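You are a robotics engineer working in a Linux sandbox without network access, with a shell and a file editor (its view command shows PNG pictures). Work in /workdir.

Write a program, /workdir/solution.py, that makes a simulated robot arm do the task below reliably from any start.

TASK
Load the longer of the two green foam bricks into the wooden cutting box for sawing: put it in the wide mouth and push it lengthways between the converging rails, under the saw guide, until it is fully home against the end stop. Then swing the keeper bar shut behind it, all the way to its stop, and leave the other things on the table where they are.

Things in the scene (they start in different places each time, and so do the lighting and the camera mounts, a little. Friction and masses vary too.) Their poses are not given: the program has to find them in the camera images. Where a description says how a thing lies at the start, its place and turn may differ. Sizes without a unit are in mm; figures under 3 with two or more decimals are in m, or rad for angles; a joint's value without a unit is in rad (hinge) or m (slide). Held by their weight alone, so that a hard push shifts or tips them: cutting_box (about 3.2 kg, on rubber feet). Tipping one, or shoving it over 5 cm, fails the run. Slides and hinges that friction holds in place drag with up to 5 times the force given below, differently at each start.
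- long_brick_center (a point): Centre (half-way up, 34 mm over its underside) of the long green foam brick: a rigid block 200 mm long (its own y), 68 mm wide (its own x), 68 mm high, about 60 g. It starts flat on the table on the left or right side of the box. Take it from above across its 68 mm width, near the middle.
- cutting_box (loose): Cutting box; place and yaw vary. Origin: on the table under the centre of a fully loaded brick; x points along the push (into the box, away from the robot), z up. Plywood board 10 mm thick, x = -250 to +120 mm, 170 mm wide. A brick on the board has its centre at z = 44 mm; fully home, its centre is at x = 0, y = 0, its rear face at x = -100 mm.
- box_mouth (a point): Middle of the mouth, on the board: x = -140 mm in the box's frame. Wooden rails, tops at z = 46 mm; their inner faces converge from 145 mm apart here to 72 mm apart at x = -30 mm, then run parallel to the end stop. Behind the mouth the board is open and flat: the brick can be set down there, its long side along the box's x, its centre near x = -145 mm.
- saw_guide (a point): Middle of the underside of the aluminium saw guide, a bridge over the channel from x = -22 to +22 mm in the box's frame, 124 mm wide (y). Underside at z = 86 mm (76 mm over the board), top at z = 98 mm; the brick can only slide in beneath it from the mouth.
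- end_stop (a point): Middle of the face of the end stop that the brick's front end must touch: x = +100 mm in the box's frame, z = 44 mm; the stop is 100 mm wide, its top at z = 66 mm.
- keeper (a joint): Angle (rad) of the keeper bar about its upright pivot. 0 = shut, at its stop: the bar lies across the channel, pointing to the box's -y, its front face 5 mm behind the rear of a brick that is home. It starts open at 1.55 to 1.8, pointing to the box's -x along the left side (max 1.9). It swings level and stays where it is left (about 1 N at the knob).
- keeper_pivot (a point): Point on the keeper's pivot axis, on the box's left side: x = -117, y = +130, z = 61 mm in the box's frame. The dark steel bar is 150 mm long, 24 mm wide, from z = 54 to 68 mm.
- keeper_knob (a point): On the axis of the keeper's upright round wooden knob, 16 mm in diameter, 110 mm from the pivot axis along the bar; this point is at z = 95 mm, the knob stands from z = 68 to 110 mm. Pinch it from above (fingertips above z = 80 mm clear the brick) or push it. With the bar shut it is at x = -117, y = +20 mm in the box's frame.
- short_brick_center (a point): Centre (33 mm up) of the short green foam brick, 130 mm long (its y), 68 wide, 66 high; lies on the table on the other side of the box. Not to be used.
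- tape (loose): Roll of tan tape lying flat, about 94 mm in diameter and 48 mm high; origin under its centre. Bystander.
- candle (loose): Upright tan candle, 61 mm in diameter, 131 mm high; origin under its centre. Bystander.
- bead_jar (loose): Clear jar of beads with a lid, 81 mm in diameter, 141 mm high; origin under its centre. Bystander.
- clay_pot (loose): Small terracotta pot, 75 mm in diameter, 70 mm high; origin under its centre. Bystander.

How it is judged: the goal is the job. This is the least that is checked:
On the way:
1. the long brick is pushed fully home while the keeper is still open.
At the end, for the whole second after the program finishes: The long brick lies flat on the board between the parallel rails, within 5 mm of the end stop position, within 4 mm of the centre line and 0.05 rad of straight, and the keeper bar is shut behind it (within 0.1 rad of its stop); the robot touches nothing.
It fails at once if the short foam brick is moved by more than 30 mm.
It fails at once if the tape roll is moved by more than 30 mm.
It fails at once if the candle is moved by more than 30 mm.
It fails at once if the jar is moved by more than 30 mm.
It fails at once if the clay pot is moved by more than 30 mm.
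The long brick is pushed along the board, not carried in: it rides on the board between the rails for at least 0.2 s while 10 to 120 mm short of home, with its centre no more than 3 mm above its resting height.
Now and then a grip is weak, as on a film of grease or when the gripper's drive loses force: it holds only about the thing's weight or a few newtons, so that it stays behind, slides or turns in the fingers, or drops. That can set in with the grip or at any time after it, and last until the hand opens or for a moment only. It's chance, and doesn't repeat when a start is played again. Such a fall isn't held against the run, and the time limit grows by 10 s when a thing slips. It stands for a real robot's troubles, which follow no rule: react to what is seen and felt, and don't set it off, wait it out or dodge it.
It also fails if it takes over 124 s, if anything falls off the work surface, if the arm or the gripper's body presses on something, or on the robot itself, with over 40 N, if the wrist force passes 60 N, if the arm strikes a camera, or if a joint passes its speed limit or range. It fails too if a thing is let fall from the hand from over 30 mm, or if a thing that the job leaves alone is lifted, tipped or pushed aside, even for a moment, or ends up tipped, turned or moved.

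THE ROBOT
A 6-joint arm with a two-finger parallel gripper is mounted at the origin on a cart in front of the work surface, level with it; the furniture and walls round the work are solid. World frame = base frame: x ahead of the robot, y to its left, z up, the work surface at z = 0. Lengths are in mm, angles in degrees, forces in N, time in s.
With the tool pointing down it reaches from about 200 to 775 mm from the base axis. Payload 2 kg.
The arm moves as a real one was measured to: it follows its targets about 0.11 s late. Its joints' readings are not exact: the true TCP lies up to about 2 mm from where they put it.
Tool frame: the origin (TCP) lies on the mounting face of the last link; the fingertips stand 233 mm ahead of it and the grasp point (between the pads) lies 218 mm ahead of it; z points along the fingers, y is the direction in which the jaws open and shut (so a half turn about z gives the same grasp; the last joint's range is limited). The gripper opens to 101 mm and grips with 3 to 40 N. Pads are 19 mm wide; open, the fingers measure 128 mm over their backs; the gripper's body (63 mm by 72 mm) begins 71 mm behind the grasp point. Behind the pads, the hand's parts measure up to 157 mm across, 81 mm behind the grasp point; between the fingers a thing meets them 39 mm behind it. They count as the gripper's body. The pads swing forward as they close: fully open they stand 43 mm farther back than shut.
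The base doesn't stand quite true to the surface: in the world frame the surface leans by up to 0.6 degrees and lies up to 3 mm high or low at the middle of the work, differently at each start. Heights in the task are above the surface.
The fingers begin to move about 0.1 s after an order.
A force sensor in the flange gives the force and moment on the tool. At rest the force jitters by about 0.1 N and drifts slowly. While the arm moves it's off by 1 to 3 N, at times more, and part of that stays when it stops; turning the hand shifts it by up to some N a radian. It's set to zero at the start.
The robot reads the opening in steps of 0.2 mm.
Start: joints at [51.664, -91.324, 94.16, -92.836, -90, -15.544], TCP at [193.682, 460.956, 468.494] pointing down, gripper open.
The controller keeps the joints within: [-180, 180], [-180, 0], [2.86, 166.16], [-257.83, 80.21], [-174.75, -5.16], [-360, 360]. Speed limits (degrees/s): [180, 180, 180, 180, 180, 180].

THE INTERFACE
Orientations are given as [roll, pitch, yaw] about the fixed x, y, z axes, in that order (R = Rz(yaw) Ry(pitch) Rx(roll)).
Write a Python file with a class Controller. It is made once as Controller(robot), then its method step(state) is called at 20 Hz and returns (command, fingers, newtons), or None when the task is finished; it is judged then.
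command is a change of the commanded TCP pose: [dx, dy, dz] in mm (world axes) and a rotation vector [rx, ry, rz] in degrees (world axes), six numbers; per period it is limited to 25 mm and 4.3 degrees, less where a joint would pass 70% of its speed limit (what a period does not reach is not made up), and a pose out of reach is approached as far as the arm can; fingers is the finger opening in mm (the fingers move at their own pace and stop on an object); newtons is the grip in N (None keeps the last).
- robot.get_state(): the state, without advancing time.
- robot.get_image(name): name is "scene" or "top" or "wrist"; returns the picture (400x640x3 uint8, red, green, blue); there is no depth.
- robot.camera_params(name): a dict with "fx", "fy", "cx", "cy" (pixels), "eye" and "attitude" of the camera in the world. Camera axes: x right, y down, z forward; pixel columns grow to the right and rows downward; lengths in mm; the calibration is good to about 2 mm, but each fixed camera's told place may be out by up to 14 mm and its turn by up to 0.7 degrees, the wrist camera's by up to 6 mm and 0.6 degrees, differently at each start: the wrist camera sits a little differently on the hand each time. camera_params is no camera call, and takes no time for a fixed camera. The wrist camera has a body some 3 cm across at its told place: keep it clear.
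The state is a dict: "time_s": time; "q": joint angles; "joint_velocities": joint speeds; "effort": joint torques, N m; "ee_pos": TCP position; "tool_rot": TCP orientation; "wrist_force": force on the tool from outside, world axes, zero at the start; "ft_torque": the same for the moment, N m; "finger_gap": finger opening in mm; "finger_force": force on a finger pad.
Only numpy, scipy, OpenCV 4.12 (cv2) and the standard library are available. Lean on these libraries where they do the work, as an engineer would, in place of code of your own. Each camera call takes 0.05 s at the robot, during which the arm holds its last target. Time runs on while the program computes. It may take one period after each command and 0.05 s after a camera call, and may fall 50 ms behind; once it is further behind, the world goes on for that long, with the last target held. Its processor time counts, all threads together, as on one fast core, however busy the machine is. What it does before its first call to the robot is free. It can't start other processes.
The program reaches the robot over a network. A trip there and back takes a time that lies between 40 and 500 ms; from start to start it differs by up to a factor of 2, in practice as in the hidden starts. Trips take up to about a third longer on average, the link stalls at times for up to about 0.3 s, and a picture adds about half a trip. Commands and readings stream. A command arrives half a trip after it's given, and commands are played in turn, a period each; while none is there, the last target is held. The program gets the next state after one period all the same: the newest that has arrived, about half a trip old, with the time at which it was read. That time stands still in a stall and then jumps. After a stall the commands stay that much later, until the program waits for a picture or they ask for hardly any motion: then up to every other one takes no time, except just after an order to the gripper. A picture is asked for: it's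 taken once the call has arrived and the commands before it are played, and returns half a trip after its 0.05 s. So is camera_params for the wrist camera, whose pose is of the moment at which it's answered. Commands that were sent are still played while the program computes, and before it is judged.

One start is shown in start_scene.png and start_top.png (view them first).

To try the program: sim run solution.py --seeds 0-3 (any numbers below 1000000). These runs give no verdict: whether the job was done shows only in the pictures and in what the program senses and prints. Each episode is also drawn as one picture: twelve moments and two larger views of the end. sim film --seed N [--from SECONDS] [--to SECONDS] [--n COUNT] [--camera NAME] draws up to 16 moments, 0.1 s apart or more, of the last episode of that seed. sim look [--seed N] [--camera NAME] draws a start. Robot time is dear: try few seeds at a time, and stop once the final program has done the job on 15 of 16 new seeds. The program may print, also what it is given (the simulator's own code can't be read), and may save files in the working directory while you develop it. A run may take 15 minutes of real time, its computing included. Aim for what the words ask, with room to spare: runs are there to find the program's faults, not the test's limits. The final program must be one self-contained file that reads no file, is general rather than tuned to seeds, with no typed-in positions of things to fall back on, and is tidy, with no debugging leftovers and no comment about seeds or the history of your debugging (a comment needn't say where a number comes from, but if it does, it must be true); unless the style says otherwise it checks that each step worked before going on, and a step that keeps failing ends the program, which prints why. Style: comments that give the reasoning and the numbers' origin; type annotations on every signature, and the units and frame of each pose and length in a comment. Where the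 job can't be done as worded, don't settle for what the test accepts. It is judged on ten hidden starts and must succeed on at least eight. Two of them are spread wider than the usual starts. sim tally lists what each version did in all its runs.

View /workdir/start_scene.png

View /workdir/start_top.png

```bash
cd /workdir; ls -la; sim --help; sim run --help; sim look --help; sim film --help; nproc; python3 -V
```

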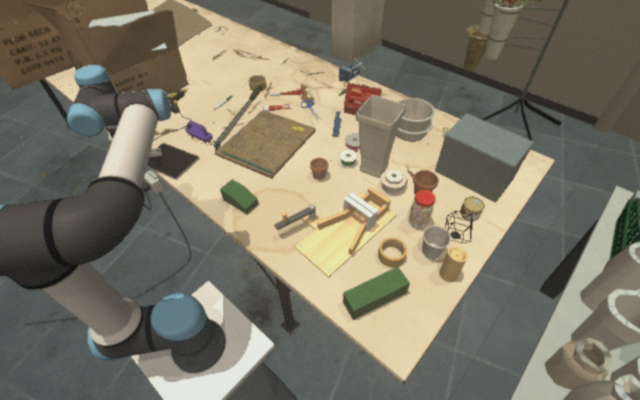

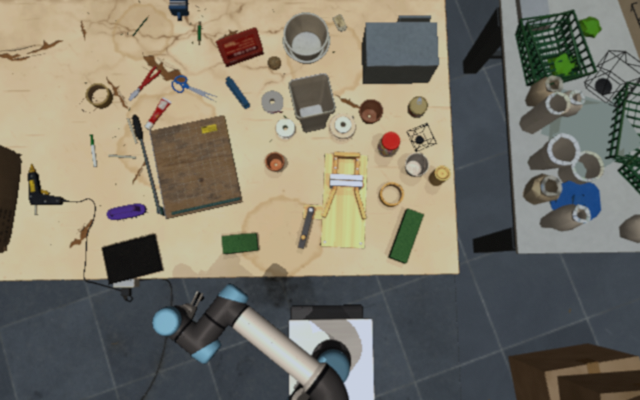

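```text
total 700
drwxr-xr-x  3 agent agent   4096 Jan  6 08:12 .
drwxr-xr-x 23 root  root    4096 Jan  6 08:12 ..
drwxr-xr-x  2 agent agent   4096 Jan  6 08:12 pics
-rw-r--r--  1 agent agent 391819 Jan  1  1970 start_scene.png
-rw-r--r--  1 agent agent 309611 Jan  1  1970 start_top.png
usage: sim [-h] {run,look,film,tally} ...

positional arguments:
  {run,look,film,tally}

options:
  -h, --help            show this help message and exit
usage: sim run [-h] [--seeds SEEDS] [--film] program

positional arguments:
  program

options:
  -h, --help     show this help message and exit
  --seeds SEEDS
  --film
usage: sim look [-h] [--seed SEED] [--camera CAMERA]

options:
  -h, --help       show this help message and exit
  --seed SEED
  --camera CAMERA
usage: sim film [-h] [--seed SEED] [--from START] [--to STOP] [--n N]
                [--camera CAMERA]

options:
  -h, --help       show this help message and exit
  --seed SEED
  --from START
  --to STOP
  --n N
  --camera CAMERA
4
Python 3.13.15
```

```bash
cd /workdir; for s in 0 1 2 3 4 5 6 7; do sim look --seed $s --camera top; done; sim look --seed 0 --camera wrist; sim look --seed 0; ls -la pics; sim tally; python3 -c "import cv2,scipy,numpy;print(cv2.__version__,scipy.__version__,numpy.__version__)"; pip list 2>/dev/null
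```

```text
picture: /workdir/pics/look_1.png
picture: /workdir/pics/look_2.png
picture: /workdir/pics/look_3.png
picture: /workdir/pics/look_4.png
picture: /workdir/pics/look_5.png
picture: /workdir/pics/look_6.png
picture: /workdir/pics/look_7.png
picture: /workdir/pics/look_8.png
picture: /workdir/pics/look_9.png
picture: /workdir/pics/look_10.png
total 3160
drwxr-xr-x 2 agent agent   4096 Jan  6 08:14 .
drwxr-xr-x 3 agent agent   4096 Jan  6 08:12 ..
-rw-r--r-- 1 agent agent 307079 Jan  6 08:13 look_1.png
-rw-r--r-- 1 agent agent 389315 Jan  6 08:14 look_10.png
-rw-r--r-- 1 agent agent 310417 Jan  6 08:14 look_2.png
-rw-r--r-- 1 agent agent 315510 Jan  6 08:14 look_3.png
-rw-r--r-- 1 agent agent 308620 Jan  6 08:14 look_4.png
-rw-r--r-- 1 agent agent 320357 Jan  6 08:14 look_5.png
-rw-r--r-- 1 agent agent 314641 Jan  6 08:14 look_6.png
-rw-r--r-- 1 agent agent 300000 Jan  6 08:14 look_7.png
-rw-r--r-- 1 agent agent 308405 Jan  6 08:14 look_8.png
-rw-r--r-- 1 agent agent 328017 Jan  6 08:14 look_9.png
no runs yet
4.12.0 1.16.1 2.3.5
```

```bash
cd /workdir; python3 -c "
import cv2,numpy as np
im=[cv2.imread(f'pics/look_{i}.png') for i in range(1,9)]
print(im[0].shape)
c=[cv2.resize(i[60:320,170:490],None,fx=1.5,fy=1.5,interpolation=cv2.INTER_CUBIC) for i in im]
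cv2.imwrite('m.png',np.vstack([np.hstack(c[:4]),np.hstack(c[4:])]))"
```

View /workdir/m.png

View /workdir/pics/look_9.png

```text
(400, 640, 3)
```

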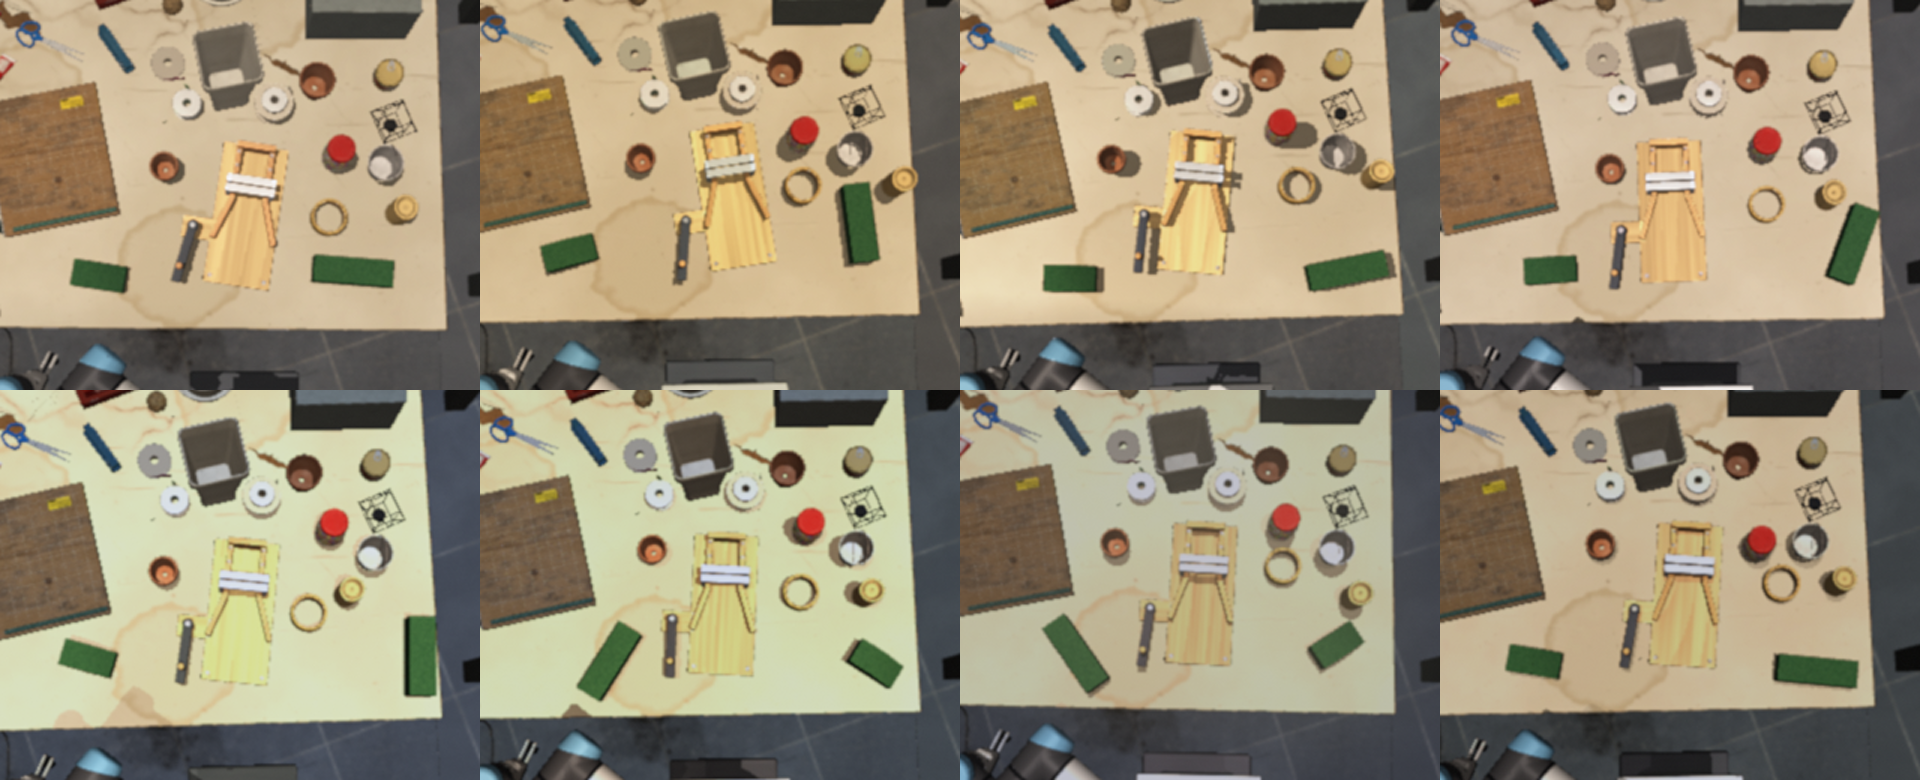

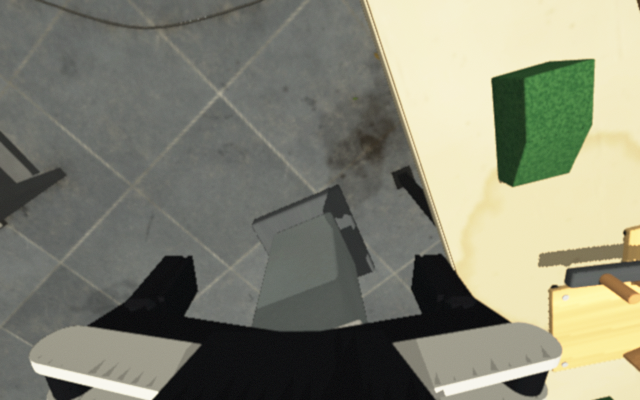

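```bash
cd /workdir; mkdir -p data; cat > probe.py <<'E'
import numpy as np, cv2, pickle, time
from scipy.spatial.transform import Rotation as Rot
def R(r): return Rot.from_euler('xyz',r,degrees=True).as_matrix()
class Controller:
    def __init__(s,robot):
        s.r=robot; s.g=s.run(); s.st=robot.get_state(); s.f=101
        s.p=np.array(s.st['ee_pos']); s.R=R(s.st['tool_rot']); s.rec=[]
    def step(s,st):
        s.st=st
        return next(s.g,None)
    def move(s,p,yaw):
        Rt=R([180,0,yaw]); d=np.array(p)-s.p; w=Rot.from_matrix(Rt@s.R.T).as_rotvec(degrees=True)
        n=int(max(np.linalg.norm(d)/10,np.linalg.norm(w)/2.4,6))+1
        u=np.diff(0.5-0.5*np.cos(np.linspace(0,np.pi,n+1)))
        for k in u: yield (list(d*k)+list(w*k),s.f,20)
        s.p=np.array(p,float); s.R=Rt
        for i in range(8): yield ([0]*6,s.f,20)
    def snap(s,n):
        t=s.st['time_s']; im=s.r.get_image(n); st=s.r.get_state(); c=s.r.camera_params(n)
        s.rec.append((n,im,c,st)); print(n,t,st['time_s'],c,st['ee_pos'],st['tool_rot'],st['q'],st['wrist_force'],st['finger_gap'])
    def run(s):
        print(s.st)
        for n in ('top','scene','wrist'): s.snap(n)
        y0=s.st['tool_rot'][2]
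        for p,y in (([400,250,450],90),([450,0,450],90),([450,0,400],0),([400,-280,400],90)):
            yield from s.move(p,y); s.snap('wrist')
        s.f=68
        for i in range(20): yield ([0]*6,s.f,20)
        s.snap('wrist')
        s.f=0
        for i in range(30): yield ([0]*6,s.f,20)
        s.snap('wrist')
        pickle.dump(s.rec,open('data/probe.pk','wb'))
E
time sim run probe.py --seeds 1
```

```text
seed 1: ran (16.34 s)
  peaks (forces smoothed over 0.04 s; joint_speed as a share of its limit): {'wrist_N': 0.82, 'joint_speed': 0.57}
  printed:
    {'time_s': 0.0, 'q': array([ 51.66383357, -91.32374297,  94.15988405, -92.83635155,
           -90.00021046, -15.5441158 ]), 'joint_velocities': array([-0.01258332,  0.01128569, -0.04556329,  0.00505822,  0.06806383,
            0.0560297 ]), 'effort': array([-2.17474100e-01, -2.12371064e+01, -2.25226601e+01, -2.41213572e+00,
           -1.09740199e-02,  8.30117982e-03]), 'ee_pos': array([193.68007656, 460.95636889, 468.49386732]), 'tool_rot': array([ 1.79999741e+02, -1.46362583e-04,  6.72079494e+01]), 'wrist_force': array([0., 0., 0.]), 'ft_torque': array([0.01143612, 0.00762364, 0.00430926]), 'finger_force': 0.0, 'finger_gap': 100.815}
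    top 0.0 0.2417 {'fx': 546.0777511033102, 'fy': 546.0777511033102, 'cx': 321.8855603228653, 'cy': 192.7931670384975, 'eye': array([ 355.45488607,   52.79646436, 2114.10524605]), 'attitude': array([-173.18517218,    0.23103011,  -91.08442528])} [193.68082086 460.95731011 468.49506733] [ 1.79999557e+02 -8.08759088e-04  6.72086369e+01] [ 51.66383357 -91.32374297  94.15988405 -92.83703909 -90.00021046
     -15.54480335] [-0.02454321  0.05264014  0.05966824] 100.815
    scene 0.0 0.575 {'fx': 366.9773859073024, 'fy': 366.9773859073024, 'cx': 323.3138100791252, 'cy': 196.744140242928, 'eye': array([  -5.99671737, -536.47904504, 1078.30676188]), 'attitude': array([-138.427844  ,    0.57114473,  -48.70744192])} [193.68096521 460.95749266 468.49976557] [ 1.79999557e+02 -8.08759088e-04  6.72086369e+01] [ 51.66383357 -91.32374297  94.1591965  -92.83635155 -90.00021046
     -15.54480335] [ 0.01956485 -0.07517569  0.16267507] 100.815
    wrist 0.0 0.9083 {'fx': 322.16933739483784, 'fy': 322.16933739483784, 'cx': 318.219880956252, 'cy': 202.9999693031185, 'eye': array([232.60796135, 532.05168729, 408.51165042]), 'attitude': array([ 1.58713398e+02,  2.40258439e-03, -2.27784091e+01])} [193.68536855 460.96306102 468.48350636] [1.79999925e+02 5.16040142e-04 6.72086369e+01] [ 51.66383357 -91.32236787  94.15988405 -92.83703909 -90.00021046
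     -15.54480335] [ 0.05209898  0.10600276 -0.17600304] 100.815
    wrist 2.9917 3.3333 {'fx': 322.16933739483784, 'fy': 322.16933739483784, 'cx': 318.219880956252, 'cy': 202.9999693031185, 'eye': array([408.34647492, 330.62314222, 390.01672282]), 'attitude': array([1.58713277e+02, 2.70434660e-03, 1.36387198e-02])} [400.00213707 249.99967251 449.99523375] [-1.79999597e+02  3.30315494e-04  8.99995229e+01] [ 15.50148774 -95.13620413 100.44958554 -95.31290432 -90.00021046
     -74.49803517] [0.58151844 1.74718087 0.12835681] 100.815
    wrist 5.225 5.5583 {'fx': 322.16933739483784, 'fy': 322.16933739483784, 'cx': 318.219880956252, 'cy': 202.9999693031185, 'eye': array([458.34659443,  80.62308224, 390.0159186 ]), 'attitude': array([1.58713290e+02, 2.70850404e-03, 1.36317515e-02])} [4.50003983e+02 3.76512571e-03 4.49991029e+02] [-1.79999482e+02  5.88491602e-05  9.00002105e+01] [ -17.32349353  -98.24736496  103.16678059  -94.91893854  -90.00021046
     -107.32370399] [1.43576499 2.34256756 0.68935307] 100.815
    wrist 8.05 8.3833 {'fx': 322.16933739483784, 'fy': 322.16933739483784, 'cx': 318.219880956252, 'cy': 202.9999693031185, 'eye': array([530.62574268,  -8.34504119, 340.01590197]), 'attitude': array([ 1.58713261e+02,  2.69541994e-03, -8.99863476e+01])} [ 4.50004421e+02 -7.17160909e-03  3.99998504e+02] [ 1.79999736e+02 -1.38241653e-04 -6.87549423e-04] [ -17.32486863  -97.18510121  109.65862159 -102.47373084  -90.00021046
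      -17.32418108] [-3.16646778 -0.23687529  0.75610234] 100.815
    wrist 10.8667 11.2083 {'fx': 322.16933739483784, 'fy': 322.16933739483784, 'cx': 318.219880956252, 'cy': 202.9999693031185, 'eye': array([ 408.34649165, -199.37669734,  340.01550929]), 'attitude': array([1.58713300e+02, 2.69927416e-03, 1.36432169e-02])} [ 400.00370534 -280.00212225  399.99336981] [-1.79999536e+02 -2.37675609e-04  8.99995229e+01] [ -50.92059272  -91.68745657  104.63401091 -102.94607725  -90.00021046
     -140.92011563] [1.9497729  1.77898428 0.1029408 ] 100.815
    wrist 12.4 12.7333 {'fx': 322.16933739483784, 'fy': 322.16933739483784, 'cx': 318.219880956252, 'cy': 202.9999693031185, 'eye': array([ 408.34648821, -199.37669684,  340.01573527]), 'attitude': array([1.58713290e+02, 2.69255790e-03, 1.36431237e-02])} [ 400.00257684 -280.00073261  400.00358846] [-1.79999969e+02  2.96046433e-04  9.00002105e+01] [ -50.92059272  -91.68814412  104.63332336 -102.9453897   -90.00021046
     -140.92080318] [1.86474812 1.63732932 0.05284945] 68.055
    wrist 14.425 14.7583 {'fx': 322.16933739483784, 'fy': 322.16933739483784, 'cx': 318.219880956252, 'cy': 202.9999693031185, 'eye': array([ 408.3465207 , -199.37668697,  340.01555253]), 'attitude': array([1.58713302e+02, 2.69211161e-03, 1.36454267e-02])} [ 399.99872756 -280.00302662  399.99780403] [ 1.79999930e+02 -6.71108163e-04  8.99995229e+01] [ -50.92128027  -91.68814412  104.63401091 -102.9453897   -89.99952291
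     -140.92080318] [ 1.94327035  2.04320393 -0.11706697] -0.0
seed 1 drawn, picture: /workdir/pics/film_1_1.png
1 run

real	0m55.805s
user	0m0.082s
sys	0m0.016s
```

```bash
cd /workdir; python3 -c "
import cv2,numpy as np,pickle
r=pickle.load(open('data/probe.pk','rb'))
c=[x[1][...,::-1] for x in r[3:9]]
cv2.imwrite('m.png',np.vstack([np.hstack(c[:3]),np.hstack(c[3:])]))
cv2.imwrite('m2.png',cv2.resize(c[2],None,fx=2.5,fy=2.5,interpolation=cv2.INTER_CUBIC))"
```

View /workdir/m.png

View /workdir/m2.png

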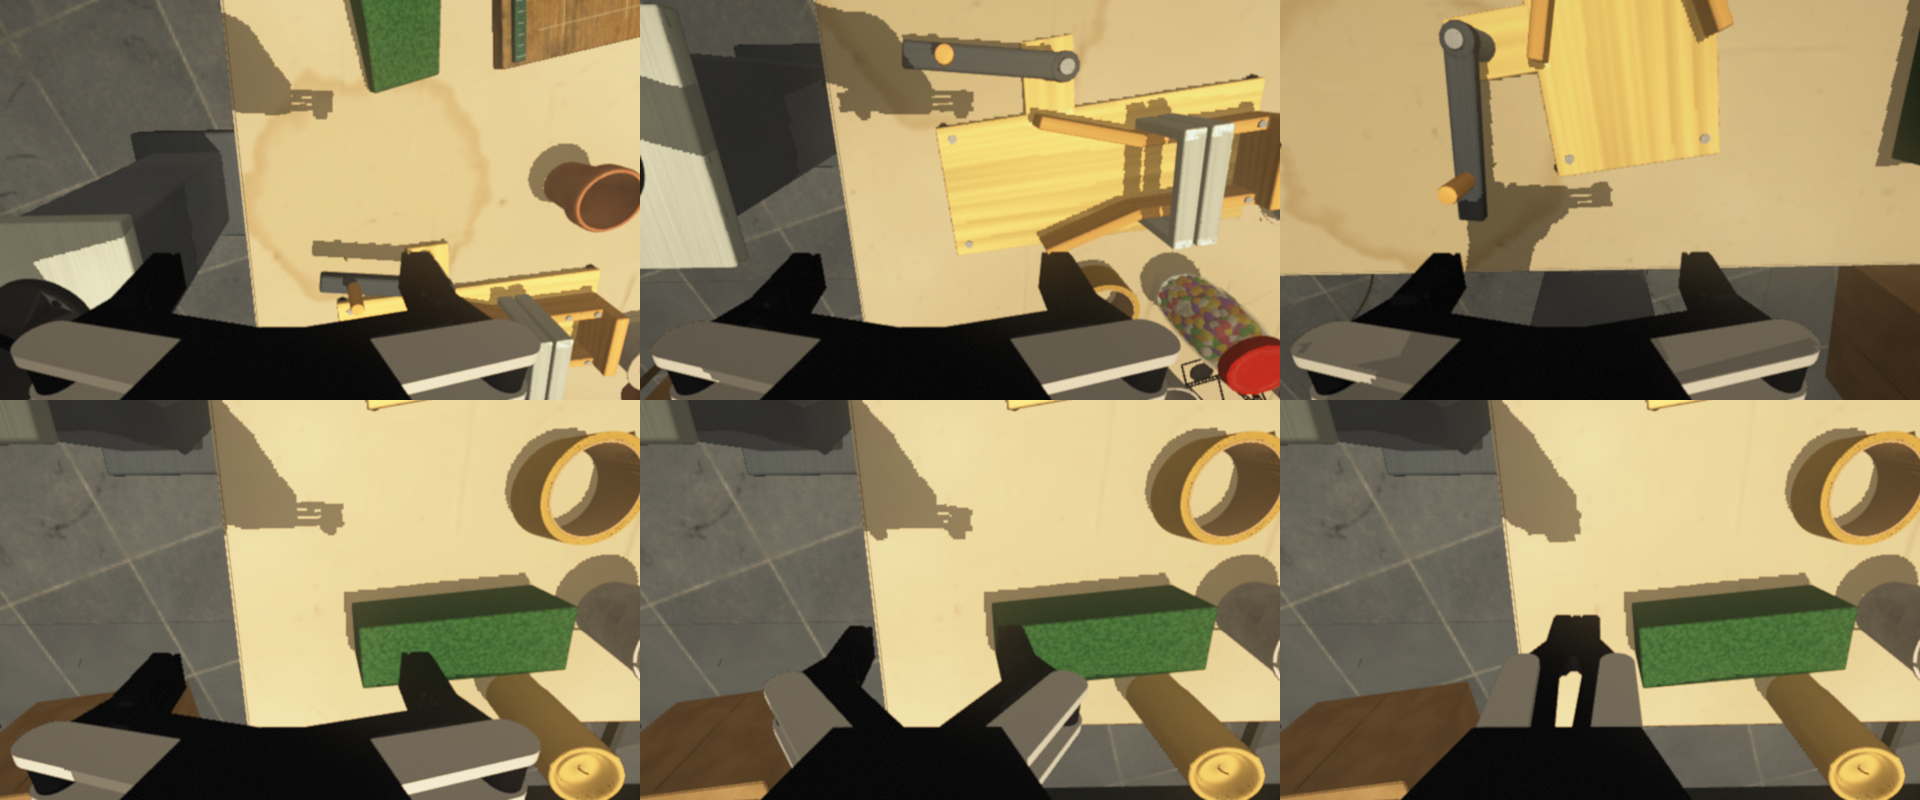

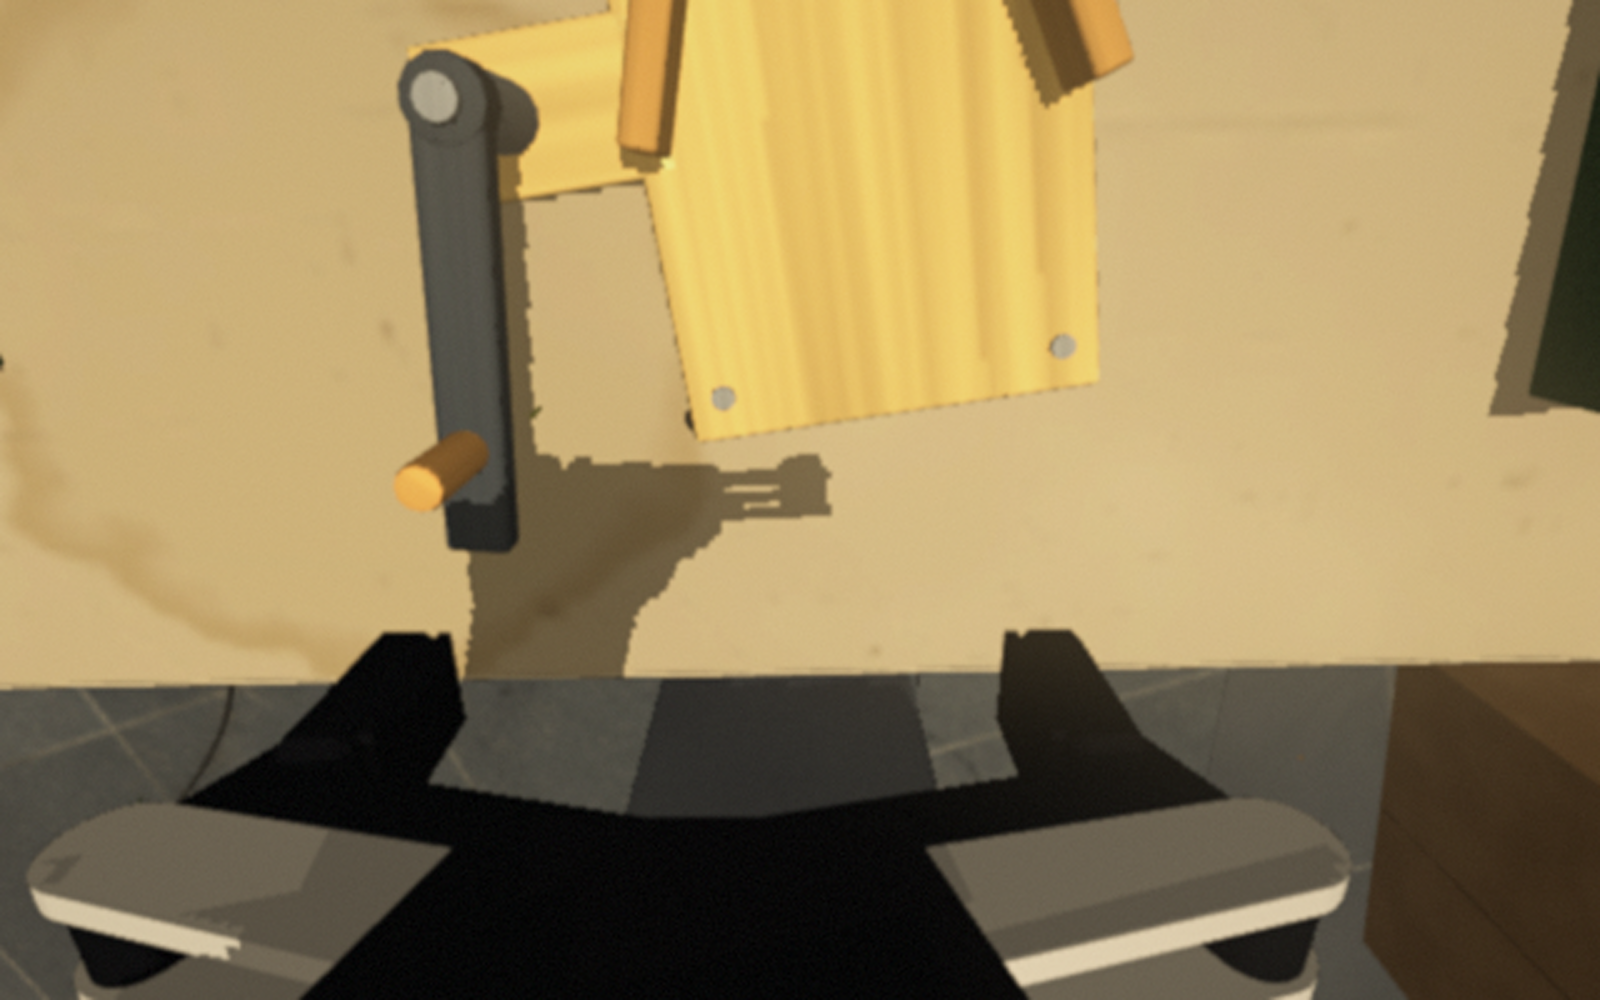

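```bash
cd /workdir; mkdir -p tops; for i in 0 1 2 3 4 5 6 7; do cp pics/look_$((i+1)).png tops/$i.png; done
for s in $(seq 8 39); do p=$(sim look --seed $s --camera top | awk '{print $2}'); cp $p tops/$s.png; done
python3 -c "
import cv2,numpy as np
c=[cv2.imread(f'tops/{i}.png')[90:300,190:480] for i in range(8,40)]
for i,k in enumerate(c): cv2.putText(k,str(i+8),(3,15),0,.5,(255,255,255),1)
c=[cv2.resize(k,None,fx=1.1,fy=1.1) for k in c]+[c[0]*0]*0
c+= [c[0]*0]*4
cv2.imwrite('m.png',np.vstack([np.hstack(c[i:i+6]) for i in range(0,36,6)]))"
```

View /workdir/m.png

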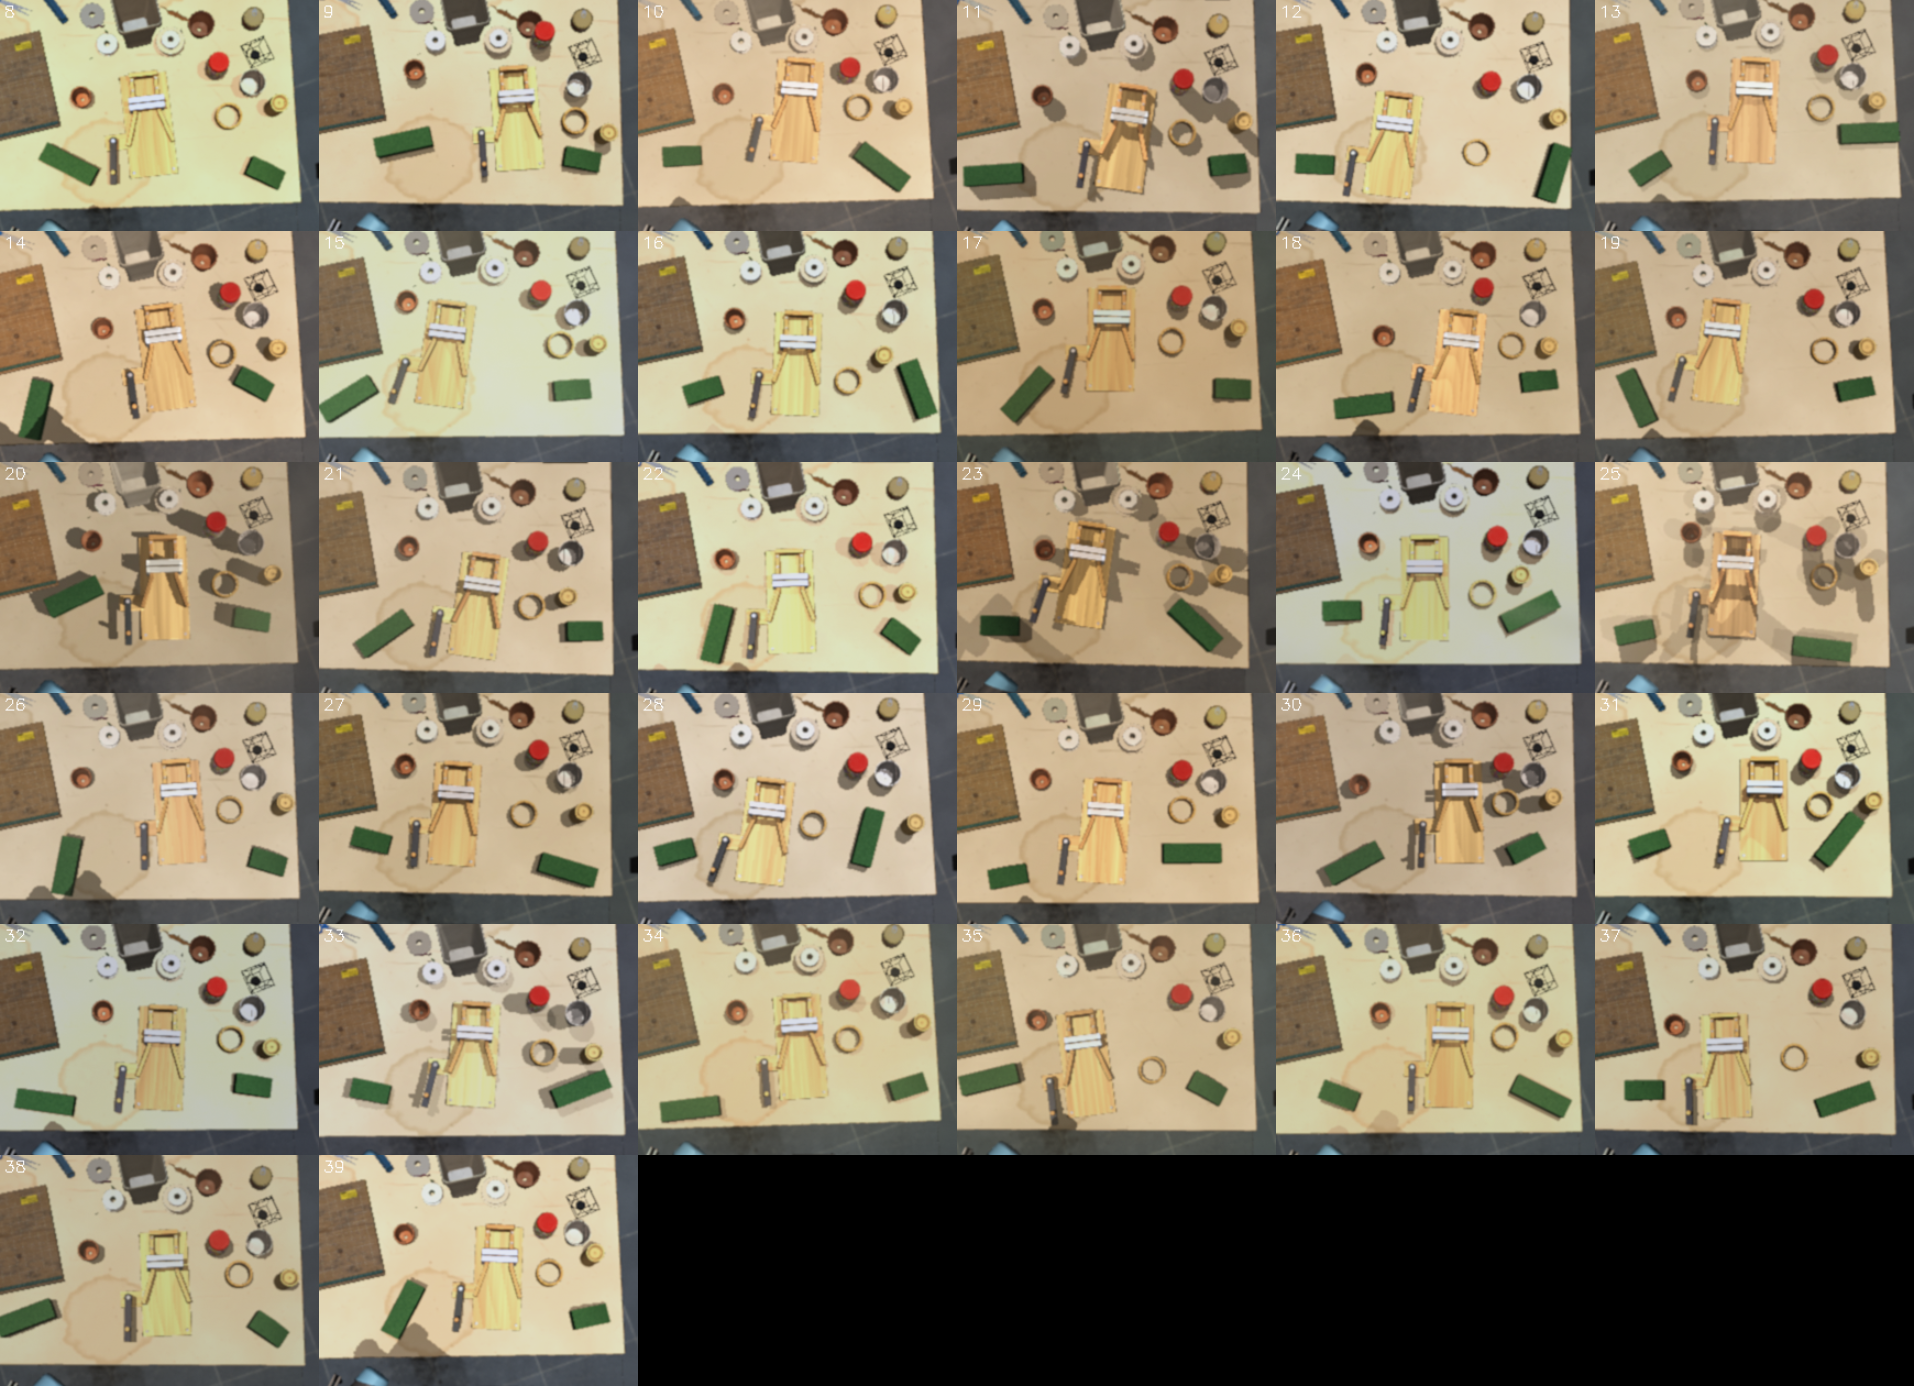

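```bash
cd /workdir; cat > vis.py <<'E'
from __future__ import annotations

from collections import deque
from dataclasses import dataclass
from typing import Any, Callable, Generator

import cv2
import numpy as np
from scipy.ndimage import map_coordinates
from scipy.optimize import least_squares
from scipy.spatial.transform import Rotation

Array = np.ndarray

# ---------------------------------------------------------------- the things (mm, box frame)
BRICK = np.array([200.0, 68.0, 68.0])  # brick frame here: origin at its centre, x along it
BOARD_TOP = 10.0
PIVOT = np.array([-117.0, 130.0, 0.0])  # foot of the keeper's axis
KNOB_ARM = 110.0  # pivot to knob
KEEPER_START = 1.675  # rad, the middle of the range in which it starts
# Not in the task's description, so measured in rectified wrist pictures:
RAIL_WIDTH = 12.0
STOP_DEPTH = 12.0
BAR_TIP = 150.0  # pivot to the free end of the bar

# ---------------------------------------------------------------- the hand (mm, tool frame)
# Pixels of the wrist picture that the open hand hides, with some 20 px for the camera's play.
HAND_OUTLINE = np.array([[0, 400], [0, 300], [75, 290], [130, 232], [212, 232], [215, 300],
                         [375, 300], [378, 232], [462, 232], [515, 290], [585, 305], [585, 400]])


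# ================================================================ geometry
# A pose is a 4x4 matrix, translation in mm; a_b is the pose of frame b in frame a.
def pose(position: Any = (0, 0, 0), rotvec: Any = (0, 0, 0)) -> Array:
    """Pose from a position (mm) and a rotation vector (rad), both in the parent frame."""
    out = np.eye(4)
    out[:3, :3] = cv2.Rodrigues(np.asarray(rotvec, float))[0]
    out[:3, 3] = position
    return out


def pose_from_rpy(position: Any, rpy: Any) -> Array:
    """Pose from the interface's position (mm) and roll, pitch, yaw (degrees)."""
    return pose(position, Rotation.from_euler("xyz", rpy, degrees=True).as_rotvec())


def pointing_down(position: Any, yaw: float) -> Array:
    """Tool pose with the fingers along the parent frame's -z; TCP in mm, yaw in rad."""
    return pose(position, (0, 0, yaw)) @ pose(rotvec=(np.pi, 0, 0))


def apply(a_b: Array, points: Any) -> Array:
    """Points (mm) of frame b, in frame a."""
    return np.asarray(points, float) @ a_b[:3, :3].T + a_b[:3, 3]


def rotvec_of(a_b: Array) -> Array:
    """Rotation vector (rad) of a pose."""
    return Rotation.from_matrix(a_b[:3, :3]).as_rotvec()


def yaw_of(a_b: Array) -> float:
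    """Heading (rad) of b's x axis in frame a."""
    return float(np.arctan2(a_b[1, 0], a_b[0, 0]))


def keeper_pose(angle: float) -> Array:
    """The keeper's frame (origin under the pivot, x along the bar) in the box's; angle in rad."""
    return pose(PIVOT, (0, 0, -np.pi / 2 - angle))


# ================================================================ pictures
@dataclass
class View:
    """A picture and where it was taken from."""
    rgb: Array
    intrinsics: Array  # fx, fy, cx, cy in pixels
    told: Array  # camera pose in the world, as the robot tells it
    clear: Array  # per pixel: True where the hand is not in the way

    def project(self, points: Array, camera: Array) -> Array:
        """Pixels of world points (mm) for the camera pose `camera` (world)."""
        local = (points - camera[:3, 3]) @ camera[:3, :3]
        return local[..., :2] / np.maximum(local[..., 2:], 1.0) * self.intrinsics[:2] + self.intrinsics[2:]

    def on_plane(self, pixels: Array, height: float, camera: Array) -> Array:
        """World points (mm) at z = height that are seen at these pixels."""
        rays = np.c_[(pixels - self.intrinsics[2:]) / self.intrinsics[:2], np.ones(len(pixels))]
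        rays = rays @ camera[:3, :3].T
        return camera[:3, 3] + rays * (height - camera[2, 3]) / rays[:, 2:]

    def shows(self, pixels: Array, margin: int = 4) -> Array:
        """Which pixels lie in the picture and clear of the hand."""
        size = np.array(self.clear.shape[::-1])
        index = np.clip(np.rint(pixels), 0, size - 1).astype(int)
        inside = np.all((pixels >= margin) & (pixels < size - margin), axis=-1)
        return inside & self.clear[index[..., 1], index[..., 0]]

    def features(self) -> Array:
        """Brightness and two colour channels. Colour counts more: the board differs from
        the table mainly in hue, and shadows' edges mainly in brightness."""
        lab = cv2.cvtColor(self.rgb, cv2.COLOR_RGB2Lab).astype(np.float32)
        return cv2.GaussianBlur(lab, (0, 0), 0.7) * np.float32([0.5, 1.5, 1.5])


# ================================================================ finding the box
def outline(corners: list[tuple[float, float]], z: float, spacing: float = 5.0) -> Array:
    """Samples along a level polyline (mm): rows of x, y, z and the unit tangent."""
    rows = []
    for a, b in zip(np.array(corners[:-1], float), np.array(corners[1:], float)):
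        length = np.linalg.norm(b - a)
        count = max(int(length / spacing), 1)
        rows += [[*(a + (b - a) * (i + 0.5) / count), z, *(b - a) / length, 0.0] for i in range(count)]
    return np.array(rows)


def box_edges() -> Array:
    """Edges of the box's upward faces, as outline() rows in the box frame."""
    parts = [outline([(-145, 85), (-250, 85), (-250, -85), (120, -85), (120, 85), (-85, 85)], BOARD_TOP),
             outline([(-22, -62), (22, -62), (22, 62), (-22, 62), (-22, -62)], 98, 3.0),
             outline([(100, -50), (100, 50)], 66),
             outline([(100 + STOP_DEPTH, -50), (100 + STOP_DEPTH, 50)], 66)]
    for side in (1, -1):
        for out in (0.0, RAIL_WIDTH):
            parts.append(outline([(-140 + 0.315 * out, side * (72.5 + 0.949 * out)),
                                  (-30 + 0.161 * out, side * (36 + out)), (100, side * (36 + out))], 46))
    return np.vstack(parts)


def keeper_edges() -> Array:
    """Edges of the top of the bar and of the knob, as outline() rows in the keeper's frame."""
    ring = [(KNOB_ARM + 8 * np.cos(a), 8 * np.sin(a)) for a in np.linspace(0, 2 * np.pi, 17)]
    return np.vstack([outline([(20, 12), (BAR_TIP, 12), (BAR_TIP, -12), (20, -12)], 68), outline(ring, 110)])


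def moved(a_b: Array, edges: Array) -> Array:
    """outline() rows of frame b, in frame a."""
    return np.hstack([apply(a_b, edges[:, :3]), edges[:, 3:] @ a_b[:3, :3].T])


BOX_EDGES = box_edges()
KEEPER_EDGES = keeper_edges()


def search_box(view: View, low: Array, high: Array, yaws: Array, cell: float) -> tuple[Array, float]:
    """Best box pose (world) with its origin between low and high (world x, y in mm), and its
    score (1 = every edge seen). Each level of the model is matched in the picture as
    rectified to that level, in cells of `cell` mm, so parallax costs nothing."""
    reach = int(330 / cell)  # no edge is farther than 330 mm from the box's origin
    xs, ys = (np.arange(low[i] - reach * cell, high[i] + (reach + 1) * cell, cell) for i in (0, 1))
    grid = np.stack(np.meshgrid(xs, ys, indexing="ij"), axis=-1)
    bar = KEEPER_EDGES[(KEEPER_EDGES[:, 2] < 100) & (KEEPER_EDGES[:, 0] < 90)]  # far end may be anywhere
    edges = np.vstack([BOX_EDGES, moved(keeper_pose(KEEPER_START), bar)])
    features, fields = view.features(), {}
    for z in np.unique(edges[:, 2]):
        pixels = view.project(np.dstack([grid, np.full(grid.shape[:2], z)]), view.told).astype(np.float32)
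        flat = cv2.remap(features, pixels, None, cv2.INTER_LINEAR, borderMode=cv2.BORDER_REPLICATE)
        gx, gy = cv2.Sobel(flat, -1, 0, 1) / 8, cv2.Sobel(flat, -1, 1, 0) / 8
        # Doubled angles make light-to-dark and dark-to-light alike; strong edges saturate.
        field = np.dstack([(gx * gx - gy * gy).sum(2), (2 * gx * gy).sum(2)])
        field *= (view.shows(pixels) / ((gx * gx + gy * gy).sum(2) + 3.0 ** 2))[..., None]
        fields[z] = cv2.GaussianBlur(field, (0, 0), 0.7)
    rows, columns = len(xs) - 2 * reach, len(ys) - 2 * reach
    best = (np.eye(4), -np.inf)
    for yaw in yaws:
        score = np.zeros((rows, columns), np.float32)
        for x, y, z, tx, ty, _ in moved(pose(rotvec=(0, 0, yaw)), edges):
            i, j = reach + round(x / cell), reach + round(y / cell)
            score += fields[z][i:i + rows, j:j + columns] @ np.float32([ty * ty - tx * tx, -2 * tx * ty])
        i, j = np.unravel_index(score.argmax(), score.shape)
        if score[i, j] / len(edges) > best[1]:
            best = (pose((xs[reach + i], ys[reach + j], 0), (0, 0, yaw)), float(score[i, j]) / len(edges))
    return best
E
cat > t1.py <<'E'
from vis import *
import pickle,time
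r=pickle.load(open('data/probe.pk','rb'))
def mk(im,c,wrist):
    clear=np.ones(im.shape[:2],np.uint8)
    if wrist: cv2.fillPoly(clear,[HAND_OUTLINE],0)
    return View(im,np.array([c[k] for k in('fx','fy','cx','cy')]),pose_from_rpy(c['eye'],c['attitude']),clear>0)
if __name__=='__main__':
  out=[]
  for s in range(40):
    v=mk(cv2.imread(f'tops/{s}.png')[...,::-1].copy(),r[0][2],0)
    t=time.process_time(); b,sc=search_box(v,np.array([350,-350]),np.array([850,350]),np.radians(np.arange(-36,37,2)),4.0)
    print(s,b[:2,3],np.degrees(yaw_of(b)).round(),round(sc,2),round(time.process_time()-t,2))
    im=v.rgb[...,::-1].copy()
    for p in v.project(apply(b,BOX_EDGES[:,:3]),v.told): im[int(round(p[1])),int(round(p[0]))]=(255,0,0)
    out.append(im[90:300,220:450])
  cv2.imwrite('m.png',np.vstack([np.hstack(out[i:i+8]) for i in range(0,40,8)]))
E
python3 t1.py
```

View /workdir/m.png

```text
0 [630.   2.] -10.0 0.57 1.09
1 [682.   2.] 8.0 0.57 0.8
2 [666.  26.] -6.0 0.57 0.8
3 [642.  50.] 0.0 0.51 0.76
4 [618.  18.] -6.0 0.55 0.82
5 [634.  14.] -4.0 0.51 1.09
6 [662.  18.] -4.0 0.49 1.03
7 [658.   6.] -4.0 0.53 1.01
8 [634.  54.] 6.0 0.51 0.88
9 [ 654. -122.] 4.0 0.56 1.44
10 [682.   2.] -6.0 0.54 1.44
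11 [586. -34.] -10.0 0.56 1.4
12 [566. 150.] -8.0 0.58 1.02
13 [682.   6.] -4.0 0.53 0.76
14 [626.  -6.] 6.0 0.54 0.75
15 [642. 114.] -8.0 0.54 0.8
16 [606.   6.] -4.0 0.54 0.81
17 [690.  26.] -2.0 0.49 0.74
18 [610. -78.] -8.0 0.56 0.8
19 [650. 114.] -8.0 0.57 0.79
20 [630.  -6.] 2.0 0.58 0.82
21 [566.  -2.] -10.0 0.57 0.77
22 [582.  30.] 0.0 0.52 0.92
23 [678. 106.] -10.0 0.53 1.15
24 [630.  46.] 0.0 0.55 0.8
25 [642.  74.] -4.0 0.55 0.83
26 [654. -58.] 4.0 0.52 0.83
27 [646.  86.] -6.0 0.5 0.74
28 [586. 114.] -8.0 0.55 1.09
29 [586.  46.] -4.0 0.58 1.39
30 [650. -74.] 0.0 0.57 1.51
31 [662. -26.] -2.0 0.55 0.81
32 [602.  -2.] -4.0 0.55 0.86
33 [614.  22.] -4.0 0.54 1.6
34 [642.   2.] 4.0 0.49 1.6
35 [586. 122.] 6.0 0.52 1.03
36 [610. -42.] -2.0 0.52 0.77
37 [574. 110.] 2.0 0.52 0.92
38 [622. -10.] 2.0 0.54 0.82
39 [638. -66.] -4.0 0.53 1.49
```

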